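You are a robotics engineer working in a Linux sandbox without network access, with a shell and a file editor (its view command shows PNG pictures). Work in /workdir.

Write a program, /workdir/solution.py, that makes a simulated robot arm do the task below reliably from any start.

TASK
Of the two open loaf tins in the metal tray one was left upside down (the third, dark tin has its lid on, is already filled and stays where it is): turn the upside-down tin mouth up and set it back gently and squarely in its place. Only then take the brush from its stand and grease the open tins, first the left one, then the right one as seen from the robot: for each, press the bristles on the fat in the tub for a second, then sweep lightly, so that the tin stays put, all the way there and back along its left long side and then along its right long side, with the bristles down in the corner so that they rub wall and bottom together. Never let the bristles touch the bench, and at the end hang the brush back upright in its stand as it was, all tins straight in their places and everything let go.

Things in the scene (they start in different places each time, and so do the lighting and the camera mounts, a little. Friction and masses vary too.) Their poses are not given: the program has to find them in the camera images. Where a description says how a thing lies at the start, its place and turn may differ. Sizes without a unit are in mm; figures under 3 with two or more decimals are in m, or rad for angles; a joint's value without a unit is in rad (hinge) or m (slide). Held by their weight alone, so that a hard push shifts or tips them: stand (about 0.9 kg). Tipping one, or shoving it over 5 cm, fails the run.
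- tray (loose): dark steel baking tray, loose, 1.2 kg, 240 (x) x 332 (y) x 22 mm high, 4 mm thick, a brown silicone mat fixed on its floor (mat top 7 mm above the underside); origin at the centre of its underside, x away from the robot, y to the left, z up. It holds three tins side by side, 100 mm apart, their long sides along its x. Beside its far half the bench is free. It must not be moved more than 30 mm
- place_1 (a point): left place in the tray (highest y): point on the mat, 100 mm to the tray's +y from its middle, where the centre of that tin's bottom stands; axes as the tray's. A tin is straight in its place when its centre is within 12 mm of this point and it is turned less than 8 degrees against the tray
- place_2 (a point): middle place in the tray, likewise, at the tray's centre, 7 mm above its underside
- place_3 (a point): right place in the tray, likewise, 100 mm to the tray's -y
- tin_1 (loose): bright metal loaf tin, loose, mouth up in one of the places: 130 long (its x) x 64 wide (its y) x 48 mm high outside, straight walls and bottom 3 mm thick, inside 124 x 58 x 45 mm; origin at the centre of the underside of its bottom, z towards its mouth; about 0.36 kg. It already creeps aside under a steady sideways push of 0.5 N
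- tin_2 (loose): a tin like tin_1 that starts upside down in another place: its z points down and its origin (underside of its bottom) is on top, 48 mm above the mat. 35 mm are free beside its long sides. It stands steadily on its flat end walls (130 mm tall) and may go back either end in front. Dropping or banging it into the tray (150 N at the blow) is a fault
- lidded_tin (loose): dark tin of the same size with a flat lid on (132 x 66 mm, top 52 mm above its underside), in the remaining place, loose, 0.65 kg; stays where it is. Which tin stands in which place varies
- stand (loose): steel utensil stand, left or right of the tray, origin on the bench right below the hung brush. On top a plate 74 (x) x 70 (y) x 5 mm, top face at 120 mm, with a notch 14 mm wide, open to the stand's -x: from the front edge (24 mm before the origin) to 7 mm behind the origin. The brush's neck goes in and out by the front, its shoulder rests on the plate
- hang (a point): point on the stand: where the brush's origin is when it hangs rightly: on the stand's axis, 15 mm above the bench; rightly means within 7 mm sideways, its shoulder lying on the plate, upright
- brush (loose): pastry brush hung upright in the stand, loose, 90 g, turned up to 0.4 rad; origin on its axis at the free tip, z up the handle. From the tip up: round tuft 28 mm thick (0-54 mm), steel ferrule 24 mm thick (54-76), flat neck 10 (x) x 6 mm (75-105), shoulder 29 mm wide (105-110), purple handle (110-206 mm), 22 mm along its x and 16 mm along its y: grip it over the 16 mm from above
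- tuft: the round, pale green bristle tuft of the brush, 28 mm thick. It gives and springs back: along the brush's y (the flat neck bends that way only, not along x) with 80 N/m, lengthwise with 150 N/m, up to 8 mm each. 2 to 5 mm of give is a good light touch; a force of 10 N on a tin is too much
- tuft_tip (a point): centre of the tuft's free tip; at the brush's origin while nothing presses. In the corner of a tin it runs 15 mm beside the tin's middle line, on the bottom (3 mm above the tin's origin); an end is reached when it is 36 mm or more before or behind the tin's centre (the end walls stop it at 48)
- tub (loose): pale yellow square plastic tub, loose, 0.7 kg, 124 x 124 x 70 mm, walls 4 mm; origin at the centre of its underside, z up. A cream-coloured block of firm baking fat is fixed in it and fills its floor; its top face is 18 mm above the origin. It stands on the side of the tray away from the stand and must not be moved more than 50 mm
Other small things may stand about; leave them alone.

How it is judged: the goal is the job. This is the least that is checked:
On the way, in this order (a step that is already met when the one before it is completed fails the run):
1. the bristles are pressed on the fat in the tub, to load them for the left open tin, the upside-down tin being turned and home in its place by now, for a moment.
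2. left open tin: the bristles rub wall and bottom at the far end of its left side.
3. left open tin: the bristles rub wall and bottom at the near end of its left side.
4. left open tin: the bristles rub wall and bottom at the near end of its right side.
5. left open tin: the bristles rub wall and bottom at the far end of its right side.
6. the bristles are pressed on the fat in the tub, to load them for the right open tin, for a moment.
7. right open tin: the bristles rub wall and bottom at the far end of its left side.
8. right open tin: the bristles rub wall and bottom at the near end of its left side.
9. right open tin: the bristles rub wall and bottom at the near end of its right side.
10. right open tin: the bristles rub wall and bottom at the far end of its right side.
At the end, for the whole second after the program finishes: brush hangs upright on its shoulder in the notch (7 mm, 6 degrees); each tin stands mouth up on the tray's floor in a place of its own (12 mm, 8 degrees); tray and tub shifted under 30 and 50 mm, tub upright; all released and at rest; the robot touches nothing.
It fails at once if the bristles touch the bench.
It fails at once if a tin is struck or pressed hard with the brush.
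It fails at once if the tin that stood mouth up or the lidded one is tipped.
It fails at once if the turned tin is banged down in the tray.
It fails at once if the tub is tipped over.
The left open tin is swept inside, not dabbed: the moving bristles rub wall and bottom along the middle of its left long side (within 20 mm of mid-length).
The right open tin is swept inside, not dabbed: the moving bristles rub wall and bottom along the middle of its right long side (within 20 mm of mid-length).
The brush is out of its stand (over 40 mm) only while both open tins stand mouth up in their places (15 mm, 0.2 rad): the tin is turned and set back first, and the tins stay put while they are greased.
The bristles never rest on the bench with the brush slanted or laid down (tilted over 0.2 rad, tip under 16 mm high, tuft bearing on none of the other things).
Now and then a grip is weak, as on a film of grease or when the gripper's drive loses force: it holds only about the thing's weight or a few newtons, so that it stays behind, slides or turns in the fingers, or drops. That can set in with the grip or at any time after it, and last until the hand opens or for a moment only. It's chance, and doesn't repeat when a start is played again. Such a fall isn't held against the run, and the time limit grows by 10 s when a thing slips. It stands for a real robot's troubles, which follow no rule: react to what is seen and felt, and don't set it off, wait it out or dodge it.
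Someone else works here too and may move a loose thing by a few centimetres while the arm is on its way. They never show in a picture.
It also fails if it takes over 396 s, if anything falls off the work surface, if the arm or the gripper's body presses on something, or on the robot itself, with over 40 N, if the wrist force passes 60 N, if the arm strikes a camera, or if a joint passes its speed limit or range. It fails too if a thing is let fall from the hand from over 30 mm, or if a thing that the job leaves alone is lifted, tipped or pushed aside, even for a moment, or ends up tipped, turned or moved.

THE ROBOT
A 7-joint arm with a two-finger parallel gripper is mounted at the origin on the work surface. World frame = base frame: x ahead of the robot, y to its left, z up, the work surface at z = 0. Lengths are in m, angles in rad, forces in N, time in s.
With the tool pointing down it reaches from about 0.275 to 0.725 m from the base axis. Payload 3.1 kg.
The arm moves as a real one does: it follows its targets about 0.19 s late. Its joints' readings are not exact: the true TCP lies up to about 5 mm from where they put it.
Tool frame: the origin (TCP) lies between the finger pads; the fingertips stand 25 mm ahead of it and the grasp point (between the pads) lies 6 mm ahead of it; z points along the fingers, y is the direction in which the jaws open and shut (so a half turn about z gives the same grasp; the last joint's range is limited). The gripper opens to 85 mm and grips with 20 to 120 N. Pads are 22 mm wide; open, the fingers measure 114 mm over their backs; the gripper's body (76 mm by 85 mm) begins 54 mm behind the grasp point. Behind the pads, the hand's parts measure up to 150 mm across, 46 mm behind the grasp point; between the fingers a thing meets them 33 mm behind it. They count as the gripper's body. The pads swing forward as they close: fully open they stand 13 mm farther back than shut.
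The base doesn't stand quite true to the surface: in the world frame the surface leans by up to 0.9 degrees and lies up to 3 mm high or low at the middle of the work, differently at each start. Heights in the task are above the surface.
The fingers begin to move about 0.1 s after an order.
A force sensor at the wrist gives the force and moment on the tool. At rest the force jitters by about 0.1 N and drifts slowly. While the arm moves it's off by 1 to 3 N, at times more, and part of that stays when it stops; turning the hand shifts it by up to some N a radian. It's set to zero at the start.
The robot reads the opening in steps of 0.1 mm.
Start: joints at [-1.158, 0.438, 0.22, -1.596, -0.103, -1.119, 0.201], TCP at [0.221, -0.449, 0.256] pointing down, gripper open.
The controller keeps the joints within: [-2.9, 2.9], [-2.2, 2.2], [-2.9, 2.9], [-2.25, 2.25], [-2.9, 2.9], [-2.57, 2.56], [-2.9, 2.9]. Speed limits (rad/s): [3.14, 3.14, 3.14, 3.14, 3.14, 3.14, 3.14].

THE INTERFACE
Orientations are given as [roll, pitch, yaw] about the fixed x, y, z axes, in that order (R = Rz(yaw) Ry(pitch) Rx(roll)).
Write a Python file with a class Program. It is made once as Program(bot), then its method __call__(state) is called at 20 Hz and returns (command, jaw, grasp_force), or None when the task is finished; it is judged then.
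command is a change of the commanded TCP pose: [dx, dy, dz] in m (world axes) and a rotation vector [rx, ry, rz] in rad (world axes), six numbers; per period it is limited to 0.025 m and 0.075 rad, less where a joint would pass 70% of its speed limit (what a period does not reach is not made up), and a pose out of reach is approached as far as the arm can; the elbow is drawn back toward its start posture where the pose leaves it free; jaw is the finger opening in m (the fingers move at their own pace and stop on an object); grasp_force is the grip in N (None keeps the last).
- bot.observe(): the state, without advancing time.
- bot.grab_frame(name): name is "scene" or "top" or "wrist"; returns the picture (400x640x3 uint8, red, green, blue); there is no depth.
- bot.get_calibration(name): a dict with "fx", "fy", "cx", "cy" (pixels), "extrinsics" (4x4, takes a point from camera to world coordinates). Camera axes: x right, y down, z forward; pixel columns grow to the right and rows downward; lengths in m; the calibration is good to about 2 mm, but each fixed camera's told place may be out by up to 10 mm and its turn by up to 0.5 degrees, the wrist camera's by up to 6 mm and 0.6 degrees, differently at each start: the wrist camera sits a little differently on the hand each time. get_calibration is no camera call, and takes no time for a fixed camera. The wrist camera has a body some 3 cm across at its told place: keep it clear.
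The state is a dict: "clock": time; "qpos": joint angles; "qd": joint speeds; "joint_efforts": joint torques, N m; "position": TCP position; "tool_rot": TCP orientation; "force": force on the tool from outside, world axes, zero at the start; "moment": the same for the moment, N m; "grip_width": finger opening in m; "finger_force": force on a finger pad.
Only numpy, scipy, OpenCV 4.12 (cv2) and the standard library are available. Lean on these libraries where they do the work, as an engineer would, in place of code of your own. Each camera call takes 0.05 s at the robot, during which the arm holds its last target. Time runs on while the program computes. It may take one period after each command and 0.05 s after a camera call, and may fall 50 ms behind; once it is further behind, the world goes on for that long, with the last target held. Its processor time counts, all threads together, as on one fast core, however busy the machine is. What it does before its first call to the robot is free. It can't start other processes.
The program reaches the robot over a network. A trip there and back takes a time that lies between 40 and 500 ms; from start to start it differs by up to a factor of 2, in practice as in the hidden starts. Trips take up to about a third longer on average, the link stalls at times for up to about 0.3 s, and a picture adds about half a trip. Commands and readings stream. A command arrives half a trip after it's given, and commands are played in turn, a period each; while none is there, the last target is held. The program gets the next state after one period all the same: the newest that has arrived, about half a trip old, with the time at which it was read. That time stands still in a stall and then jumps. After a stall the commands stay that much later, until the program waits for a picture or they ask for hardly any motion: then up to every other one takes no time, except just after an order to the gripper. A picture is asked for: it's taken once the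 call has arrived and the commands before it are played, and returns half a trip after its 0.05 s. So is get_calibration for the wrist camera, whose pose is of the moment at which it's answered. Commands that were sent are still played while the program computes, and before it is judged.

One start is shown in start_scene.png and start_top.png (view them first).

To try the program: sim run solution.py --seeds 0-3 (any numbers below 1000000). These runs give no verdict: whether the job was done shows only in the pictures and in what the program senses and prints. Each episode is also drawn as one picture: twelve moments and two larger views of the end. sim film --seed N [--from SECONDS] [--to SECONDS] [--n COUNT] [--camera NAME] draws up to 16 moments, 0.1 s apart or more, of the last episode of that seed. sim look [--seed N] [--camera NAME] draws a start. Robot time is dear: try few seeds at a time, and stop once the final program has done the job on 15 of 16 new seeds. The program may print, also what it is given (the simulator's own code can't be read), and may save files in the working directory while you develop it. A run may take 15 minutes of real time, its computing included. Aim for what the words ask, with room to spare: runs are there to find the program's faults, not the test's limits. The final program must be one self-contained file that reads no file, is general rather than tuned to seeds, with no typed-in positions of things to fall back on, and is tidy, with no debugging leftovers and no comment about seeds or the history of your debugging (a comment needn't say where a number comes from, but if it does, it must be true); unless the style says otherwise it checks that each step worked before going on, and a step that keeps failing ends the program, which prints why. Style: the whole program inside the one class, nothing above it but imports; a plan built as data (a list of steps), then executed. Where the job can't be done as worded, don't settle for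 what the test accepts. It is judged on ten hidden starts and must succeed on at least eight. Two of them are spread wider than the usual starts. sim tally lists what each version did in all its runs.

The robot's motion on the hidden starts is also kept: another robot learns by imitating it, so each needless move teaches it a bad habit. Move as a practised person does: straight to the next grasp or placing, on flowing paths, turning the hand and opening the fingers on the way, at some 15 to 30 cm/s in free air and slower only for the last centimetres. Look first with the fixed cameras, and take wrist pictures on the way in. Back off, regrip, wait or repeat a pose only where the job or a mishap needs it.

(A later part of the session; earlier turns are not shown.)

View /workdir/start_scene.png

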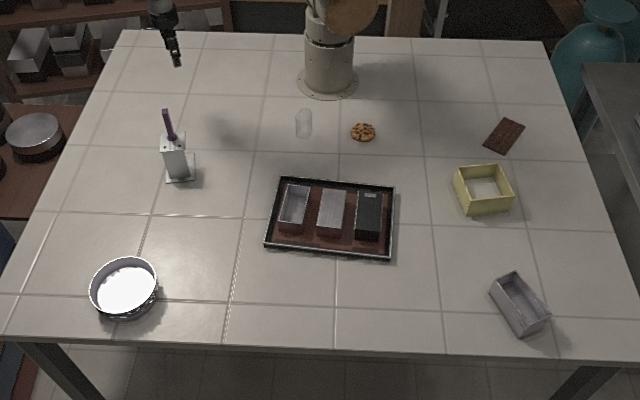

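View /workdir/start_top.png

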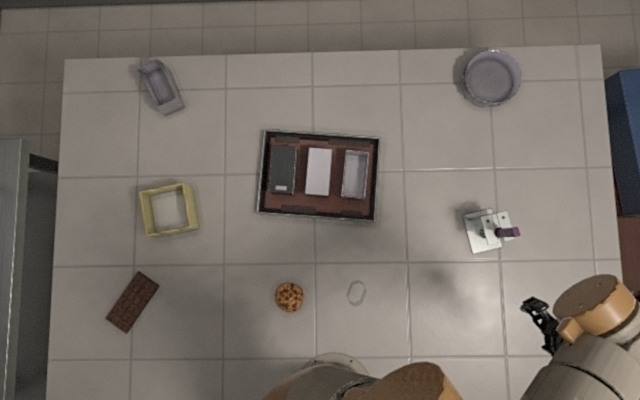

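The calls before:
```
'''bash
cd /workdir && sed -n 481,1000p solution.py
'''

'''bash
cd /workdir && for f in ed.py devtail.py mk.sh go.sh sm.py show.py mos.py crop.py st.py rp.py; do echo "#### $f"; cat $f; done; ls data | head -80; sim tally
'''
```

```text

    def last_pose(self):
        """Where the hand will be once it has left the last place of work."""
        return self.exit[-1][0] if self.exit else self.matrix(self.target)

    # ---------------------------------------------------------------- motion

    def tool(self):
        return self.pose(self.state["position"], *self.state["tool_rot"][::-1])

    def coordinates(self, hand):
        """x, y, z, roll, pitch, yaw of a hand pose, counted from pointing down."""
        return np.r_[hand[:3, 3], Rotation.from_matrix((hand @ self.DOWN)[:3, :3]).as_euler("xyz")]

    def matrix(self, coordinates):
        return self.pose(coordinates[:3], *coordinates[:2:-1]) @ self.DOWN

    def raised(self, T, height):
        return self.pose((0, 0, height)) @ T

    def arm(self, q):
        """The TCP's pose, the Jacobian and the joints' places at joint angles q."""
        R, p, places, axes = np.eye(3), np.zeros(3), np.zeros((7, 3)), np.zeros((7, 3))
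        for i in range(7):
            places[i] = p = p + R @ self.LINKS[i]
            axes[i] = R @ self.AXES[i]
            R = R @ cv2.Rodrigues(self.AXES[i] * q[i])[0]
        p = p + R @ self.LINKS[7]
        return p, R * (-1, -1, 1), np.vstack([np.cross(axes, p - places).T, axes.T]), places

    def follow(self, q, position, rotation, seconds):
        """The joint angles with which the controller reaches a nearby pose, and the joints' places."""
        pull = self.ELBOW_PULL * min(seconds, 1.0) * (self.posture - q)
        for _ in range(2):
            p, R, J, places = self.arm(q)
            error = np.r_[position - p, cv2.Rodrigues(rotation @ R.T)[0].ravel()]
            q = q + pull + J.T @ np.linalg.solve(J @ J.T + 1e-5 * np.eye(6), error - J @ pull)
            pull = 0 * pull
        return q, places

    def pace(self, start, q, waypoints):
        """Timed coordinates along waypoints, with the joint angles and the balls that enclose arm and hand."""
        points, times, joints, balls = [start], [0.0], [], []
        hand = self.matrix(start)
        q, _ = self.follow(q, hand[:3, 3], hand[:3, :3], 0)
        for hand, speed in waypoints:
            a, b = points[-1], self.coordinates(hand)
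            length, turn = np.linalg.norm(b[:3] - a[:3]), np.linalg.norm(b[3:] - a[3:])
            count = int(max(length / 0.05, turn / 0.2)) + 1
            seconds = max(length / speed, turn / 1.25, abs(b[4] - a[4]) / 0.85, 1e-4) / count
            leg = np.linspace(a, b, count + 1)[1:]
            for point, R in zip(leg, Rotation.from_euler("xyz", leg[:, 3:]).as_matrix() * (1, -1, -1)):
                before = q
                q, places = self.follow(q, point[:3], R, seconds)
                points.append(point)
                times.append(times[-1] + max(seconds, min(np.abs(q - before).max() / 1.6, 1.0)))
                joints.append(q)
                forearm = places[4] + np.linspace(0, 1, 6)[:, None] * (places[5] - places[4])
                balls.append(np.r_[np.c_[forearm, [0.075] * 6], np.c_[point[:3] + self.HAND[6:, :3] @ R.T, self.HAND[6:, 3]]])
        return np.array(points), np.array(times), np.array(joints), np.array(balls)

    def trajectory(self, waypoints):
        """One set of coordinates per period along the waypoints, with rounded corners and gentle ends."""
        points, times, _, _ = self.pace(self.target, self.state["qpos"], waypoints)
        kernel = np.hanning(12)[1:-1]
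        clock = np.arange(2 - len(kernel), times[-1] / self.PERIOD + len(kernel)) * self.PERIOD
        return np.stack([np.convolve(np.interp(clock, times, axis), kernel / kernel.sum(), "valid")
                         for axis in points.T], axis=1)

    def step_to(self, coordinates):
        turn = Rotation.from_euler("xyz", coordinates[3:]) * Rotation.from_euler("xyz", self.target[3:]).inv()
        command = np.r_[coordinates[:3] - self.target[:3], turn.as_rotvec()]
        self.target = coordinates
        return command

    def travel(self, waypoints, jaw=None):
        if self.rested:
            self.rested = False
            self.align_target()
        path, self.exit = self.trajectory(self.exit + waypoints), []
        for i, coordinates in enumerate(path):
            if jaw is not None and i == len(path) // 2:
                self.jaw = jaw
            yield self.step_to(coordinates)

    def settle(self):
        """Wait until the arm has caught up with its target."""
        for count in range(30):
            before = self.state
            yield np.zeros(6)
            passed = self.state["clock"] - before["clock"]
            speed = np.linalg.norm(self.state["position"] - before["position"]) / max(passed, 0.01)
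            if passed > 0 and speed < 0.012 and (count > 15 or np.linalg.norm(self.state["position"] - self.target[:3]) < 0.003):
                return

    def look(self):
        yield from self.settle()
        return self.wrist_view()

    def align_target(self):
        """With the arm at rest, take up what the controller dropped of the commands."""
        self.state = self.bot.observe()
        error = self.coordinates(self.tool()) - self.target
        self.note("rest", (error * 1000).round(1).tolist(), np.abs(self.state["qd"]).max())
        if np.abs(self.state["qd"]).max() < 0.03:
            self.target = self.target + error * (1.0 if np.linalg.norm(error[:3]) > 0.003 else 0.3)

    def wait(self, seconds):
        for _ in range(round(seconds / self.PERIOD)):
            yield np.zeros(6)

    def close(self, width, force):
        yield from self.wait(0.2)
        self.jaw, self.force = 0.0, force
        widths = []
        for _ in range(70):
            yield np.zeros(6)
            widths.append(self.state["grip_width"])
            if self.state["finger_force"] > 0.5 * force and len(widths) > 2 and np.ptp(widths[-2:]) < 0.0003:
                break
        self.note("closed", widths[-1], self.state["finger_force"])
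        self.require(abs(widths[-1] - width) < 0.004, "the fingers closed on nothing")

    def release(self, opening):
        self.jaw = opening
        yield from self.wait(0.5)

    def set_down(self, hand):
        """Lower the held tin until it bears on the ground; the end is slow, as the touch is felt late."""
        yield from self.travel([(self.raised(hand, 0.025), 0.2), (self.raised(hand, 0.004), 0.05)])
        airborne = self.state["force"][2]
        yield from self.settle()
        for _ in range(round(0.012 / (self.TOUCH / self.delay * self.PERIOD))):
            if self.state["force"][2] > airborne + 2.5:
                self.note("touch", (self.state["position"][2] - hand[2, 3]) * 1000)
                yield self.step_to(np.r_[self.target[:2], max(self.state["position"][2], self.target[2]), self.target[3:]])
                return
            yield self.step_to(self.target - (0, 0, self.TOUCH / self.delay * self.PERIOD, 0, 0, 0))
        raise self.Setback("the tin finds no ground")

    # ---------------------------------------------------------------- seeing the things

    def calibrate_wrist(self):
        """Find how the wrist camera sits on the hand from where it sees the open finger pads."""
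        picture = self.bot.grab_frame("wrist")
        asked = self.bot.observe()["clock"]
        self.lens = self.bot.get_calibration("wrist")
        self.state = self.bot.observe()
        self.delay = 0.2 + np.clip(self.state["clock"] - asked, 0.05, 0.7)
        self.note("delay", self.delay)
        told = np.linalg.inv(self.tool()) @ self.lens["extrinsics"]
        view = self.make_view(picture, self.lens, told)
        view.hidden[345:] = 1
        pads = [(self.box((-10, 10), (s * 42.8, s * 50.3), (-24, 10)), self.GREY, -1) for s in (1, -1)]
        backs = [self.box((-22, 0), (s * 52, s * 70), (-24, 4)) for s in (1, -1)]
        fits = [self.fit([view], pads, self.pose((x, y, 0)), self.spread(0.005, 0.005, 0.002, 0.002),
                         (14, 9, 5, 3, 2), backs) for x, y in itertools.product((-0.003, 0.002), (-0.0025, 0.0025))]
        shift, quality = max(fits, key=lambda fit: fit[1])
        self.note("mount", shift, quality)
        self.require(quality > 0.4, "the wrist camera does not see the fingers")
        self.mount = np.linalg.inv(shift) @ told
        self.exit = []

    def sort_tins(self, views):
        """Tell the lidded tin by its darkness, and the upside-down one by its plain top."""
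        shade, pattern = np.zeros(3), np.zeros(3)
        for view, k in itertools.product(views, range(3)):
            top = self.flatten(view, self.place(k) @ self.pose((0, 0, 0.024)), (0.05, 0.022), 0.002).mean(2)
            shade[k] += np.median(top)
            pattern[k] += self.hollowness(view, self.place(k))
        self.lidded = int(shade.argmin())
        self.turned = min((k for k in range(3) if k != self.lidded), key=lambda k: pattern[k])
        self.tins = {k: self.place(k) @ self.pose(roll=np.pi * (k == self.turned)) for k in range(3) if k != self.lidded}
        self.note("sort", shade.round(2).tolist(), pattern.round(3).tolist())

    def hollowness(self, view, tin):
        """How much the top of a tin varies in shade: little for a bottom, much for a mouth."""
        tin, _ = self.fit([view], self.tin_top, tin, self.spread(0.01, 0.001, 0.001, 0.05), (3, 2, 2))
        top = self.flatten(view, tin @ self.pose((0, 0, 0.024)), (0.06, 0.027), 0.0015).mean(2)
        return np.abs(top - cv2.GaussianBlur(top, (0, 0), 5)).mean() / top.mean()

    def check_tins(self):
        top = self.fixed_view("top")
        tray, _ = self.search(top, self.tray_rim, self.tray, (0.06, 0.06), np.arange(-0.2, 0.21, 0.04), 0.004)
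        tray, quality = self.fit([top], self.tray_rim, tray, self.spread(0.02, 0.001, 0.001, 0.1), (3, 2, 2))
        for k in self.tins:
            home = tray @ self.pose((0, self.PLACES[k], self.MAT + self.TIN[2]))
            tin, score = self.search(top, self.tin_top, home, (0.04, 0.03), np.arange(-0.3, 0.31, 0.06), 0.002)
            tin, quality = self.fit([top], self.tin_top, tin, self.spread(0.01, 0.001, 0.001, 0.1), (3, 2, 2))
            self.note("check", k, np.linalg.inv(home) @ tin, score, quality, self.hollowness(top, tin))

    def tin_edges(self, view, tin):
        """The faces of a tin that the camera sees."""
        eye = self.apply(np.linalg.inv(tin), view.T[:3, 3])
        parts = [(self.tin_body[self.tin_body[:, i] * eye[i] > 0], self.GREY, 0)
                 for i in range(3) if abs(eye[i]) > self.TIN[i] + 0.005]
        return parts + (self.tin_mouth if eye[2] > self.TIN[2] + 0.005 else [])

    def best_fit(self, views, parts, guesses, spread, reach=(4, 3, 2), solids=()):
        return max((self.fit(views, parts, guess, spread, reach, solids) for guess in guesses), key=lambda fit: fit[1])

    def see_tin(self, view, k):
        tin = self.tins[k]
        if abs(tin[2, 2]) > 0.99:
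            self.see_open_tin(view, k, 0.05)
            self.see_tray(view, self.tins[k][2, 3] - self.TIN[2] - self.MAT)
        else:
            tin, quality = self.scan(view, self.tin_edges, tin, (0.007, 0.009, 0.009), 0.001, self.spread(0.003, 0.003, 0.005, 0.02), (4, 3, 2))
            self.note("standing", np.linalg.inv(self.tins[k]) @ tin, quality)
            self.tins[k] = tin

    def see_tray(self, view, height):
        tray = self.raised(self.tray, height - self.tray[2, 3])
        tray, score = self.search(view, self.tray_rim, tray, (0.06, 0.06), np.arange(-0.24, 0.25, 0.04), 0.004)
        bodies = [self.apply(tray @ self.pose((0, y, 0.031)), self.lidded_body) for y in self.PLACES]
        self.tray, quality = self.fit([view], self.tray_rim, tray, self.spread(0.02, 0.0001, 0.001, 0.1), solids=bodies)
        self.note("tray", self.tray, score, quality)
        self.require(quality > 0.4, "the tray is not where it was")

    def see_open_tin(self, view, k, span):
        upside_down = self.tins[k][2, 2] < 0
        flip = self.pose(roll=np.pi * upside_down)
        guesses = [self.pose(self.tins[k][:3, 3], self.heading(self.tins[k]))]
        score = 0
        if span:
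            tin, score = self.search(view, self.tin_top, guesses[0], (span, span), np.arange(-0.3, 0.31, 0.05), 0.002)
            guesses.append(tin)
        spread = self.spread(0.01, 0.008, 0.002, 0.05)
        guesses = [self.fit([view], self.tin_top, guess, spread, (6, 4, 3))[0] for guess in guesses]
        tin, quality = self.best_fit([view], self.tin_top + ([] if upside_down else self.tin_mouth), guesses, spread, (2, 2))
        self.note("tin", k, tin, score, quality)
        self.require(quality > 0.5, "the tin is not to be seen")
        self.tins[k] = tin @ flip

    def see_held_tin(self, view, in_hand):
        tin, quality = self.scan(view, self.tin_edges, view.tool @ in_hand, (0.008, 0.001, 0.008), 0.001,
                                 self.spread(0.002, 0.002, 0.006, 0.006), (4, 3, 2))
        self.note("held", np.linalg.inv(in_hand) @ np.linalg.inv(view.tool) @ tin, quality)
        return np.linalg.inv(view.tool) @ tin

    def see_tub(self, view):
        tub, score = self.search(view, self.tub_rim, self.tub, (0.07, 0.07), np.arange(-0.5, 0.51, 0.07), 0.003)
        self.tub, quality = self.fit([view], self.tub_rim[:1], tub, self.spread(0.02, 0.008, 0.005, 0.1), (8, 5, 3, 2))
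        self.note("tub", self.tub, score, quality)
        self.require(quality > 0.4, "the tub is not to be seen")

    def purple_spot(self, view, height):
        """Where the most purple patch lies, taken to be at the given height."""
        red, green, blue = cv2.split(cv2.GaussianBlur(view.image, (0, 0), 1.5))
        _, purple, _, pixel = cv2.minMaxLoc((np.minimum(red, blue) - green) / (green + 0.15))
        if purple < 0.07:
            return None
        ray = view.T[:3, :3] @ np.r_[(pixel - view.c) / view.f, 1]
        return view.T[:3, 3] + ray * (height - view.T[2, 3]) / ray[2]

    def see_hung_brush(self, view):
        """The brush in its stand; updates the stand too."""
        handle, collar = [(self.handle, self.DARK_PURPLE, 1)], [(self.collar, self.DARK_PURPLE, 1)]
        top = [(self.handle[self.handle[:, 2] > 0.2], self.PURPLE, 1)]
        brush, _ = self.search(view, top, self.pose(self.stand[:3, 3] + (0, 0, 0.015)), (0.06, 0.06),
                               np.arange(-1.5, 1.6, 0.2), 0.0015)
        stand, score = self.search(view, self.screws, self.pose(brush[:3, 3] - (0, 0, 0.015)), (0.015, 0.015),
                                   np.arange(-0.9, 0.91, 0.06), 0.001)
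        self.fit_stand(view, stand)
        brush[:3, 3] = self.apply(self.stand, (0, 0, 0.015))
        brush, quality = self.fit([view], collar, brush, self.spread(0.004, 0.0001, 0.0001, 0.0001), (6, 4, 3, 2),
                                  [self.apply(brush, self.handle)])
        turns = [brush @ self.pose(yaw=turn) for turn in np.arange(-1.5, 1.6, 0.3)]
        brush, fit = self.best_fit([view], handle, turns, self.spread(0.0002, 0.0002, 0.004, 0.3), (5, 4, 2),
                                   [self.apply(brush, self.collar)])
        brush = self.pose(brush[:3, 3], (self.heading(brush) + np.pi / 2) % np.pi - np.pi / 2)
        self.note("collar", np.linalg.inv(self.stand) @ brush, score, quality, fit)
        self.require(quality > 0.4 and fit > 0.4, "the brush does not hang in its stand")
        return brush

    def fit_stand(self, view, stand):
        spread = self.spread(0.01, 0.006, 0.002, 0.1)
        solids = [self.apply(stand, self.drum(15, (120, 221)))]
        stand, quality = self.fit([view], self.screws, stand, spread, (4, 3, 2))
        self.require(quality > 0.6, "the stand is not to be seen")
        self.stand, _ = self.fit([view], self.plate + 6 * self.screws, stand, spread, (3, 2, 2), solids)
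        self.note("plate", self.stand, quality)

    def see_stand(self, view):
        stand, score = self.search(view, self.screws, self.stand, (0.06, 0.06), np.arange(-0.4, 0.41, 0.05), 0.001)
        self.note("stand", stand, score)
        self.fit_stand(view, stand)

    def fit_brush(self, view, guess, slide):
        """The held brush in the tool frame. It turns about the pads and slides in their plane."""
        pivot = self.pose((0, 0, self.GRIP_HEIGHT))
        shift = lambda solid: solid - pivot[:3, 3]
        top = self.box((-11, 11), (-7, 7), (206,))
        brush = view.tool @ guess
        bare = Bag(**{**vars(view), "hidden": np.zeros_like(view.hidden)})
        sides = self.apply(brush, self.box((-12, 12), (-10, 10), (112, 200)))
        parts = [(shift(self.collar), self.PURPLE, 1), (shift(self.tuft), self.GREEN, 1), (shift(top), self.PURPLE, 1)]
        solids = [sides, self.apply(brush, self.drum(13, (76, 108)))]
        fit, quality = self.fit([bare], parts, brush @ pivot, np.array([0.002, 0.002, slide, 0.015, 0.015, 0.001]),
                                (7, 5, 3, 2), solids)
        return np.linalg.inv(view.tool) @ fit @ np.linalg.inv(pivot), quality

    def see_held_brush(self, view):
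        brush, quality = self.fit_brush(view, self.brush, 0.0001)
        self.note("brush in hand", np.linalg.inv(self.brush) @ brush, quality, np.linalg.inv(self.brush) @ self.fit_brush(view, self.brush, 0.01)[0])
        self.brush = brush

    # ---------------------------------------------------------------- pictures and edge fitting

    def make_view(self, picture, lens, T):
        image = picture.astype(np.float32) / self.white
        return Bag(image=image, T=T, f=np.array([lens["fx"], lens["fy"]]), c=np.array([lens["cx"], lens["cy"]]),
                   gradient=[cv2.Sobel(image, -1, dx, 1 - dx, scale=0.125) for dx in (1, 0)],
                   hidden=np.zeros(image.shape[:2], np.uint8))

    def fixed_view(self, name, picture=None):
        lens = self.bot.get_calibration(name)
        return self.make_view(self.bot.grab_frame(name) if picture is None else picture, lens, lens["extrinsics"])

    def wrist_view(self):
        """A wrist picture with the arm at rest; the fingers and a held brush are masked out."""
        picture = self.bot.grab_frame("wrist")
        self.state = self.bot.observe()
        tool = self.tool()
        self.note("lag", np.linalg.inv(self.matrix(self.target)) @ tool, np.abs(self.state["qd"]).max())
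        self.rested = True
        view = self.make_view(picture, self.lens, tool @ self.mount)
        view.tool = tool
        gap = 500 * self.state["grip_width"]
        tip = 24 - 13 * (gap / 42.5) ** 2
        solids = [solid for s in (1, -1) for solid in (self.box((-11, 11), (s * gap, s * (gap + 15)), (-30, tip)),
                                                       self.box((-19, 19), (s * gap, s * (gap + 30)), (-45, tip - 36)),
                                                       self.box((-19, 19), (0, s * 75), (-50, -40)),
                                                       self.box((-30, 32), (0, s * 40), (-80, -72)))]
        view.fingers = view.hidden = self.cover(view, [self.apply(tool, solid) for solid in solids])
        if self.held == "brush":
            brush = [self.apply(tool @ self.brush, part) for part in (self.handle, self.collar, self.tuft)]
            view.hidden = view.fingers | self.cover(view, brush, 7)
        return view

    def project(self, view, points):
        p = (points - view.T[:3, 3]) @ view.T[:3, :3]
        return p[..., :2] / np.maximum(p[..., 2:], 0.01) * view.f + view.c

    def cover(self, view, solids, grow=3):
        mask = np.zeros(view.image.shape[:2], np.uint8)
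        for solid in solids:
            cv2.fillConvexPoly(mask, cv2.convexHull(self.project(view, solid).round().astype(np.int32)), 1)
        return cv2.dilate(mask, np.ones((2 * grow + 1,) * 2, np.uint8))

    def outline(self, view, parts, T, hidden, spacing=4.0):
        """Visible points on the outlines of convex parts: object point, image normal, colour, polarity."""
        rows = []
        for corners, colour, polarity in parts:
            px = self.project(view, self.apply(T, corners))
            ring = cv2.convexHull(px.astype(np.float32), returnPoints=False).ravel()
            for a, b in zip(ring, np.roll(ring, -1)):
                along = px[b] - px[a]
                length = np.hypot(*along)
                count = int(np.clip(length / spacing, 1, 60))
                t = (np.arange(count)[:, None] + 0.5) / count
                normal = np.array([along[1], -along[0]]) / max(length, 1e-6)
                rows.append(np.hstack([corners[a] + t * (corners[b] - corners[a]),
                                       np.tile([*normal, *colour, polarity], (count, 1))]))
        rows = np.vstack(rows)
        u, v = self.project(view, self.apply(T, rows[:, :3])).round().astype(int).T
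        h, w = hidden.shape
        seen = (u > 3) & (u < w - 4) & (v > 3) & (v < h - 4)
        seen[seen] = hidden[v[seen], u[seen]] == 0
        return rows[seen]

    def contrast(self, view, px, rows, offsets):
        """Edge strength at each outline point, for each offset along its normal."""
        normal = rows[:, None, 3:5]
        tangent = normal[..., ::-1] * (1, -1)
        at = (px[:, None] + offsets[None, :, None] * normal)
        slope = 0
        for shift in (-1.3, 0.0, 1.3):
            grid = (at + shift * tangent).astype(np.float32)
            gx, gy = (cv2.remap(g, grid, None, cv2.INTER_CUBIC) for g in view.gradient)
            slope = slope - (gx * normal[..., :1] + gy * normal[..., 1:]) / 3
        signed = np.einsum("nkc,nc->nk", slope, rows[:, 5:8]) * rows[:, 8:]
        return np.where(rows[:, 8:] == 0, np.sqrt((slope ** 2).mean(2)), signed)

    def fit(self, views, parts, T, spread, reach=(6, 4, 2.5, 2), solids=()):
        """Pull a pose onto the image edges. spread: prior deviation of (x, y, z, rx, ry, rz)."""
        hidden = [view.hidden | self.cover(view, solids) for view in views]
        start, x = T, np.zeros(6)
        def moved(x):
            M = np.eye(4)
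            M[:3, :3] = Rotation.from_rotvec(x[3:]).as_matrix() @ start[:3, :3]
            M[:3, 3] = start[:3, 3] + x[:3]
            return M
        for radius in reach:
            T = moved(x)
            offsets = np.arange(-radius, radius + 0.1, 0.5)
            gaps, slopes, weights = [], [], []
            for view, mask in zip(views, hidden):
                rows = self.outline(view, parts(view, T) if callable(parts) else parts, T, mask)
                if len(rows) == 0:
                    continue
                px = self.project(view, self.apply(T, rows[:, :3]))
                edge = self.contrast(view, px, rows, offsets)
                peaks = (edge[:, 1:-1] >= edge[:, :-2]) & (edge[:, 1:-1] >= edge[:, 2:])
                best = np.argmax(peaks * edge[:, 1:-1] * np.exp(-0.7 * (offsets[1:-1] / radius) ** 2), 1)
                i = np.arange(len(rows))
                lo, mid, hi = edge[i, best], edge[i, best + 1], edge[i, best + 2]
                gaps.append(offsets[best + 1] + 0.25 * np.clip((hi - lo) / np.maximum(2 * mid - lo - hi, 1e-6), -1, 1))
                weights.append(peaks[i, best] * np.clip((mid - 0.012) / 0.04, 0, 1))
                slopes.append(np.stack([((self.project(view, self.apply(moved(x + 1e-5 * e), rows[:, :3])) - px)
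                                         * rows[:, 3:5]).sum(1) / 1e-5 for e in np.eye(6)], 1))
            if not gaps:
                return T, 0.0
            gap, J, weight = np.concatenate(gaps), np.vstack(slopes), np.concatenate(weights)
            prior = np.diag(1 / np.square(spread))
            step = np.zeros(6)
            for scale in (radius / 2, radius / 3, radius / 4, radius / 5):
                w = weight / (1 + ((gap - J @ step) / scale) ** 2)
                step = np.linalg.solve(J.T * w @ J + prior, J.T * w @ gap - prior @ x)
            x = x + step
        return moved(x), float(np.mean((weight > 0.2) & (np.abs(gap - J @ step) < 1.0)))

    def scan(self, view, parts, T, span, step, spread, reach=(3, 2, 2)):
        """Try every shift of T within span along its own axes, and fit from the most promising ones."""
        rows = self.outline(view, parts(view, T) if callable(parts) else parts, T, view.hidden)
        if len(rows) < 20:
            return T, 0.0
        px = self.project(view, self.apply(T, rows[:, :3]))
        slopes = np.array([((self.project(view, self.apply(T, rows[:, :3] + 1e-4 * axis)) - px) * rows[:, 3:5]).sum(1)
                           for axis in np.eye(3)]) / 1e-4
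        shifts = step * np.array(list(itertools.product(*(range(-round(s / step), round(s / step) + 1) for s in span))))
        moves = np.rint(shifts @ slopes).astype(int)
        offsets = np.arange(moves.min(), moves.max() + 1.0)
        edge = np.tanh(np.maximum(self.contrast(view, px, rows, offsets), 0) / 0.05)
        edge = cv2.GaussianBlur(edge, (0, 1), 0.3 * step * np.abs(slopes).max(0).mean())
        score = edge[np.arange(len(rows)), moves - moves.min()].mean(1) - 0.004 * (shifts ** 2).sum(1) / 0.005 ** 2
        guesses = []
        for _ in range(3):
            best = shifts[score.argmax()]
            guesses.append(T @ self.pose(best))
            score[np.linalg.norm(shifts - best, axis=1) < 2.5 * step] = -1
        return self.best_fit([view], parts, guesses, spread, reach)

    def flatten(self, view, T, half, cell, image=None):
        """The picture redrawn on the x-y plane of T: rows along x, columns along y."""
        n = np.round(np.asarray(half) / cell).astype(int)
        to_camera = np.linalg.inv(view.T) @ T
        K = np.array([[view.f[0], 0, view.c[0]], [0, view.f[1], view.c[1]], [0, 0, 1]])
        H = K @ to_camera[:3, [1, 0, 3]] @ np.array([[cell, 0, -n[1] * cell], [0, cell, -n[0] * cell], [0, 0, 1]])
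        return cv2.warpPerspective(view.image if image is None else image, H, tuple(2 * n[::-1] + 1),
                                   flags=cv2.INTER_LINEAR | cv2.WARP_INVERSE_MAP, borderMode=cv2.BORDER_REPLICATE)

    def search(self, view, parts, T, span, turns, cell, solids=()):
        """Best place and turn of level, flat parts within span of T, by matching their edges."""
        height = parts[0][0][0, 2]
        size = np.abs(np.vstack([p[0] for p in parts])[:, :2]).max(0) + 3 * cell
        n = np.round(size / cell).astype(int)
        colour = np.array(parts[0][1], np.float32)
        stencil = np.zeros((2, 2 * n[0] + 1, 2 * n[1] + 1), np.float32)
        for corners, _, polarity in parts:
            fine = np.zeros(np.array(stencil.shape[1:]) * 4, np.uint8)
            hull = cv2.convexHull(((corners[:, 1::-1] / cell + n[::-1]) * 4 + 1.5).round().astype(np.int32))
            shape = cv2.resize(cv2.fillConvexPoly(fine, hull, 255), stencil.shape[:0:-1], interpolation=cv2.INTER_AREA)
            stencil += np.array(np.gradient(shape.astype(np.float32) / 255)) * polarity
        blur = 0.5 * cell * view.f[0] / np.linalg.norm(view.T[:3, 3] - self.apply(T, (0, 0, height)))
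        plane = cv2.GaussianBlur(view.image @ colour, (0, 0), blur)
        free = 1 - (view.hidden | self.cover(view, solids)).astype(np.float32)
        best = (-np.inf, T)
        for turn in turns:
            frame = T @ self.pose((0, 0, height), turn)
            half = (n + np.round(np.asarray(span) / cell)) * cell
            slope = np.array(np.gradient(self.flatten(view, frame, half, cell, plane)))
            slope = np.tanh(slope / 0.12) * self.flatten(view, frame, half, cell, free)
            score = sum(cv2.matchTemplate(s, t, cv2.TM_CCORR) for s, t in zip(slope, stencil)) / np.abs(stencil).sum()
            score = cv2.GaussianBlur(score, (0, 0), 0.7)
            at = np.array(np.unravel_index(score.argmax(), score.shape))
            if score.max() > best[0]:
                best = (score.max(), frame @ self.pose((*((at - np.array(score.shape) // 2) * cell), -height)))
        return best[1], best[0]

    # ---------------------------------------------------------------- geometry

    @staticmethod
    def spread(across, height, tilt, turn):
        return np.array([across, across, height, tilt, tilt, turn])

    @staticmethod
    def pose(xyz=(0, 0, 0), yaw=0.0, pitch=0.0, roll=0.0):
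        T = np.eye(4)
        T[:3, :3] = Rotation.from_euler("xyz", [roll, pitch, yaw]).as_matrix()
        T[:3, 3] = xyz
        return T

    @staticmethod
    def apply(T, points):
        return np.asarray(points) @ T[:3, :3].T + T[:3, 3]

    @staticmethod
    def heading(T):
        return np.arctan2(T[1, 0], T[0, 0])

    @staticmethod
    def box(xs, ys, zs):
        return np.array(list(itertools.product(xs, ys, zs)), float) / 1000

    @staticmethod
    def drum(radius, zs, x=0.0, y=0.0):
        angles = np.linspace(0, 2 * np.pi, 20, endpoint=False)
        return np.array([(x + radius * np.cos(a), y + radius * np.sin(a), z) for z in zs for a in angles]) / 1000
```

```text
#### ed.py
import re
class Ed:
    def __init__(s,f='solution.py'): s.f=f; s.s=open(f).read()
    def rep(s,a,b):
        assert s.s.count(a)==1,(s.s.count(a),a)
        s.s=s.s.replace(a,b)
    def span(s,name):
        m=re.search(r'^(    @staticmethod\n)?    def %s\('%name,s.s,re.M); assert m,name
        e=re.search(r'^    (def |@|# ---)',s.s[m.end():],re.M)
        return m.start(),(m.end()+e.start() if e else len(s.s))
    def fn(s,name,text):
        a,b=s.span(name); s.s=s.s[:a]+(text.strip('\n')+'\n\n' if text else '')+s.s[b:]
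    def after(s,name,text):
        a,b=s.span(name); s.s=s.s[:b]+text.strip('\n')+'\n\n'+s.s[b:]
    def save(s): open(s.f,'w').write(s.s.rstrip()+'\n')
#### devtail.py

Base=Program
import pickle,os,time
class Program(Base):
    def __init__(s,bot):
        s.id='%d%s'%(time.time(),os.urandom(2).hex()); s.F=open('data/run_%s.pkl'%s.id,'wb'); s.n=0; print('log',s.id[-4:])
        Base.__init__(s,bot)
    def put(s,k,v): pickle.dump((k,v),s.F); s.F.flush()
    def __call__(s,st):
        try: r=Base.__call__(s,st)
        except Exception:
            import traceback; print(traceback.format_exc()); r=None
        s.put('states',(st,getattr(s,'target',None),s.jaw))
        return r
    def make_view(s,picture,lens,T):
        v=Base.make_view(s,picture,lens,T); v.n=s.n; s.n+=1; s.put('pics',(picture,lens,T,s.state)); s.put('white',s.white); return v
    def fit(s,views,parts,T,spread,*a,**k):
        r=Base.fit(s,views,parts,T,spread,*a,**k)
        for v in views:
            s.put('fits',(v.n,parts(v,r[0]) if callable(parts) else parts,r[0],r[1]))
        return r
    def note(s,*a):
        s.put('notes',(s.state['clock'],s.n-1,a))
#### mk.sh
cat solution.py devtail.py > dev.py
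#### go.sh
sh mk.sh; sim run dev.py --seeds $1 > out.txt; grep -v -e drawn -e printed out.txt | sed 's/(forces smoothed.*limit)//'; python3 sm.py $(grep ' log ' out.txt | awk '{print $2}')
#### sm.py
from show import *
import re
for id in sys.argv[1:]:
    L=load(id);N=L['notes'];g=lambda k:[a for t,n,a in N if a[0]==k];mm=lambda T:'(%.1f %.1f %.1f)'%tuple(T[:3,3]*1e3)
    S=[s[0] for s in L['states']];ff=np.array([s['finger_force'] for s in S]);w=np.array([s['grip_width'] for s in S]);jaw=np.array([s[2] for s in L['states']]);t=np.array([s['clock'] for s in S])
    odd=[round(t[i],1) for i in range(30,len(S)) if not jaw[i-30:i+1].any() and (ff[i]<45 or w[i]<.012)]
    print('==',id,'delay',[round(a[1],2) for a in g('delay')],'opts',len(g('option')),'odd grip',odd[:3],odd[-1:])
    print(' stand',[mm(a[1])+'%.2f'%a[2] for a in g('standing')],'held',[mm(a[1])+'%.2f'%a[2] for a in g('held')],'touch',['%.1f'%a[1] for a in g('touch')])
    print(' check',[mm(a[2])[:-5]+' %.1f h%.3f'%(np.degrees(np.arctan2(a[2][1,0],a[2][0,0])),a[5]) for a in g('check')])
    print(' collar',[mm(a[1])+' %.0f %.2f %.2f'%(np.degrees(np.arctan2(a[1][1,0],a[1][0,0])),a[3],a[4]) for a in g('collar')],'lift',[mm(np.linalg.inv(b[1])@a[1])+'%.2f dz %.1f'%(a[2],b[2]*1e3) for a,b in zip(g('lifted'),g('gripped'))])
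    print(' inhand',[mm(a[1])+'%.2f z%.1f'%(a[2],a[3][2,3]*1e3) for a in g('brush in hand')])
    print(' fat',['%.1f@%.1f'%(a[1],18-a[2][2,3]*1e3) for a in g('fat')],'corner',['%.1f@%.1f y%.1f x%.1f'%(a[1],-a[2][2,3]*1e3,a[2][1,3]*1e3,a[2][0,3]*1e3) for a in g('corner')],'rest',max(np.abs(a[1][:3]).max() for a in g('rest')[1:]) if len(g('rest'))>1 else 0)
#### show.py
import pickle,glob,sys,cv2,numpy as np
from scipy.spatial.transform import Rotation as Ro
def load(i):
    i=str(i);f=open(sorted(glob.glob('data/run_*.pkl'))[int(i)] if i[0]=='-' else glob.glob('data/run_*%s.pkl'%i)[0],'rb');L=dict(states=[],pics=[],fits=[],notes=[],white=[])
    while True:
        try:k,v=pickle.load(f)
        except Exception:return L
        L[k].append(v)
def fmt(x):
    if isinstance(x,np.ndarray) and x.shape==(4,4):
        import warnings; warnings.simplefilter('ignore')
        return '[%.1f %.1f %.1f|%.1f %.1f %.1f]'%(*(x[:3,3]*1e3),*Ro.from_matrix(x[:3,:3]).as_euler('xyz',degrees=True))
    if isinstance(x,(float,np.floating)): return '%.3f'%x
    return str(x)
def overlay(L,n,k=2,ov=True):
    pic,lens,T,st=L['pics'][n]
    im=cv2.resize(pic[:,:,::-1],None,fx=k,fy=k,interpolation=cv2.INTER_CUBIC)
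    for m,parts,P,q in L['fits']:
        if m!=n or not ov: continue
        for c,_,_ in parts:
            p=(c@P[:3,:3].T+P[:3,3]-T[:3,3])@T[:3,:3];px=p[:,:2]/p[:,2:]*lens['fx']+[lens['cx'],lens['cy']]
            h=cv2.convexHull((((px+.5)*k-.5)*16).astype(np.int32));cv2.polylines(im,[h],True,(0,255,255) if q>.5 else (255,0,0),1,cv2.LINE_AA,4)
    cv2.putText(im,'%d t=%.1f'%(n,st['clock']),(5,25),0,.9,(0,0,255),2)
    return im
if __name__=='__main__':
    L=load(sys.argv[1])
    if len(sys.argv)==2 or sys.argv[2][0].isalpha():
        keys=sys.argv[2:]
        for t,n,a in L['notes']:
            if not keys or a[0] in keys: print('%.1f #%d'%(t,n),*map(fmt,a))
    else:
        ns=[n for a in sys.argv[2:] for n in (range(int(a.split('-')[0]),int(a.split('-')[1])+1) if '-' in a else [int(a)]) if n<len(L['pics'])]
        c=2 if len(ns)<=6 else 3; w=1920//c
        ims=[cv2.resize(overlay(L,n),(w,w*5//8),interpolation=cv2.INTER_AREA) for n in ns]
        ims+=[ims[0]*0]*(-len(ims)%c)
        cv2.imwrite('pics/m0.png',np.vstack([np.hstack(ims[i:i+c]) for i in range(0,len(ims),c)]))
#### mos.py
from rp import *
ims=[]
for a in sys.argv[1:]:
    id,ns=a.split(':');L=load(id)
    for n in map(int,ns.split(',')):
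        best={}
        for f in L['fits']:
            if f[0]==n: best[sum(len(p[0]) for p in f[1])*1000+int(np.abs(f[1][0][0]).max()*1e3)]=max(best.get(sum(len(p[0]) for p in f[1])*1000+int(np.abs(f[1][0][0]).max()*1e3),f),f,key=lambda f:f[3])
        ims.append(pic(L,n,[f[1:] for f in best.values()]))
sheet(ims)
#### crop.py
from show import *
L=load(sys.argv[1]);x,y,w,h,k=map(int,sys.argv[2].split(','));ov=sys.argv[3]=='o'
ims=[overlay(L,int(n),k,ov)[y*k:(y+h)*k,x*k:(x+w)*k] for n in sys.argv[4:]]
c=max(1,1920//(w*k));c=min(c,len(ims));ims+=[ims[0]*0]*(-len(ims)%c)
cv2.imwrite('pics/m1.png',np.vstack([np.hstack(ims[i:i+c]) for i in range(0,len(ims),c)]))
#### st.py
from show import *
np.set_printoptions(precision=1,suppress=True,linewidth=200)
L=load(sys.argv[1]);a=sys.argv[2:]
step=int(a.pop()) if len(a)%2 else 1
for t0,t1 in zip(a[::2],a[1::2]):
  for st,tg,jaw in [s for s in L['states'] if float(t0)<=s[0]['clock']<=float(t1)][::step]:
    print('%.2f'%st['clock'],st['position']*1e3,(st['position']-tg[:3])*1e3,'F',st['force'],'M',(st['moment']*100).round(),'qd %.3f'%np.abs(st['qd']).max(),'w %.1f ff %.0f jaw %.0f'%(st['grip_width']*1e3,st['finger_force'],jaw*1e3))
  print()
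#### rp.py
from show import *
from solution import Program
def setup(i):
    L=load(i);P=Program(None);P.white=L['white'][0];P.note=lambda *a:print('  ',*map(fmt,a));return L,P
def view(L,P,n):
    pic,lens,T,st=L['pics'][n];v=P.make_view(pic,lens,T);P.state=st;v.tool=P.tool();return v
def noted(L,key,n=None): return [a for t,m,a in L['notes'] if a[0]==key and n in (None,m)]
def wview(L,P,n,brush=None):
    pic,lens,T,st=L['pics'][n];P.state=st
    class B:
        grab_frame=lambda s,n:pic
        observe=lambda s:st
    P.bot=B();P.lens=lens;P.mount=np.linalg.inv(P.tool())@T;P.target=P.coordinates(P.tool());nt=P.note;P.note=lambda *a:0
    if brush is not None:P.held='brush';P.brush=brush
    v=P.wrist_view();P.note=nt;P.held=None;return v
def pic(L,n,items,w=640):
    M=dict(L);M['fits']=[(n,p,T,q) for p,T,q in items];return cv2.resize(overlay(M,n),(w,w*5//8),interpolation=cv2.INTER_AREA)
def sheet(ims,c=3,fn='pics/m0.png'):
    ims=ims+[ims[0]*0]*(-len(ims)%c);cv2.imwrite(fn,np.vstack([np.hstack(ims[i:i+c]) for i in range(0,len(ims),c)]))
p2.pkl
run_1799218040915.pkl
run_1799218273849.pkl
run_1799218422538.pkl
run_1799218511376.pkl
run_1799218511378.pkl
run_1799218511468.pkl
run_1799218583589.pkl
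run_1799218583664.pkl
run_179921951923c4.pkl
run_17992195197d74.pkl
run_17992195199728.pkl
run_1799219519ddb3.pkl
run_17992195556a91.pkl
run_1799219560a0c4.pkl
run_1799219566ebfb.pkl
run_1799219594e9f0.pkl
s_1799216812864.pkl
s_1799216813019.pkl
s_1799216883843.pkl
s_1799216884258.pkl
s_1799216884768.pkl
s_1799216884811.pkl
s_1799216888662.pkl
s_1799216888924.pkl
s_1799216889659.pkl
s_1799216890037.pkl
s_1799216892675.pkl
s_1799216892723.pkl
s_1799216894884.pkl
s_1799216894885.pkl
s_1799216897160.pkl
s_1799216897192.pkl
s_1799216898997.pkl
s_1799216899055.pkl
s_1799216901229.pkl
s_1799216901267.pkl
s_1799216903111.pkl
s_1799216903740.pkl
s_1799216905069.pkl
s_1799216905143.pkl
version 1, probe.py: 2 runs, on seeds 0-1; peak wrist force 0 N, highest fall 0 mm, largest shift of a thing to be left alone 0 mm
version 2, probe.py: 22 runs, on seeds 2-23; peak wrist force 0 N, highest fall 0 mm, largest shift of a thing to be left alone 0 mm
version 3, probe2.py: 1 runs, on seeds 0; peak wrist force 2 N, highest fall 0 mm, largest shift of a thing to be left alone 0 mm
version 4, dev.py: 1 runs, on seeds 0; peak wrist force 60 N, highest fall 0 mm, largest shift of a thing to be left alone 4 mm
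version 5, dev.py: 1 runs, on seeds 0; peak wrist force 60 N, highest fall 0 mm, largest shift of a thing to be left alone 4 mm
version 6, dev.py: 1 runs, on seeds 0; peak wrist force 19 N, highest fall 0 mm, largest shift of a thing to be left alone 2 mm
version 7, dev.py: 1 runs, on seeds 0; peak wrist force 1 N, highest fall 0 mm, largest shift of a thing to be left alone 0 mm
version 8, dev.py: 6 runs, on seeds 1-6; peak wrist force 30 N, highest fall 1 mm, largest shift of a thing to be left alone 1 mm
version 9, dev.py: 8 runs, on seeds 6-13; peak wrist force 61 N, highest fall 217 mm, largest shift of a thing to be left alone 2 mm
The program as it stands hasn't run.
```

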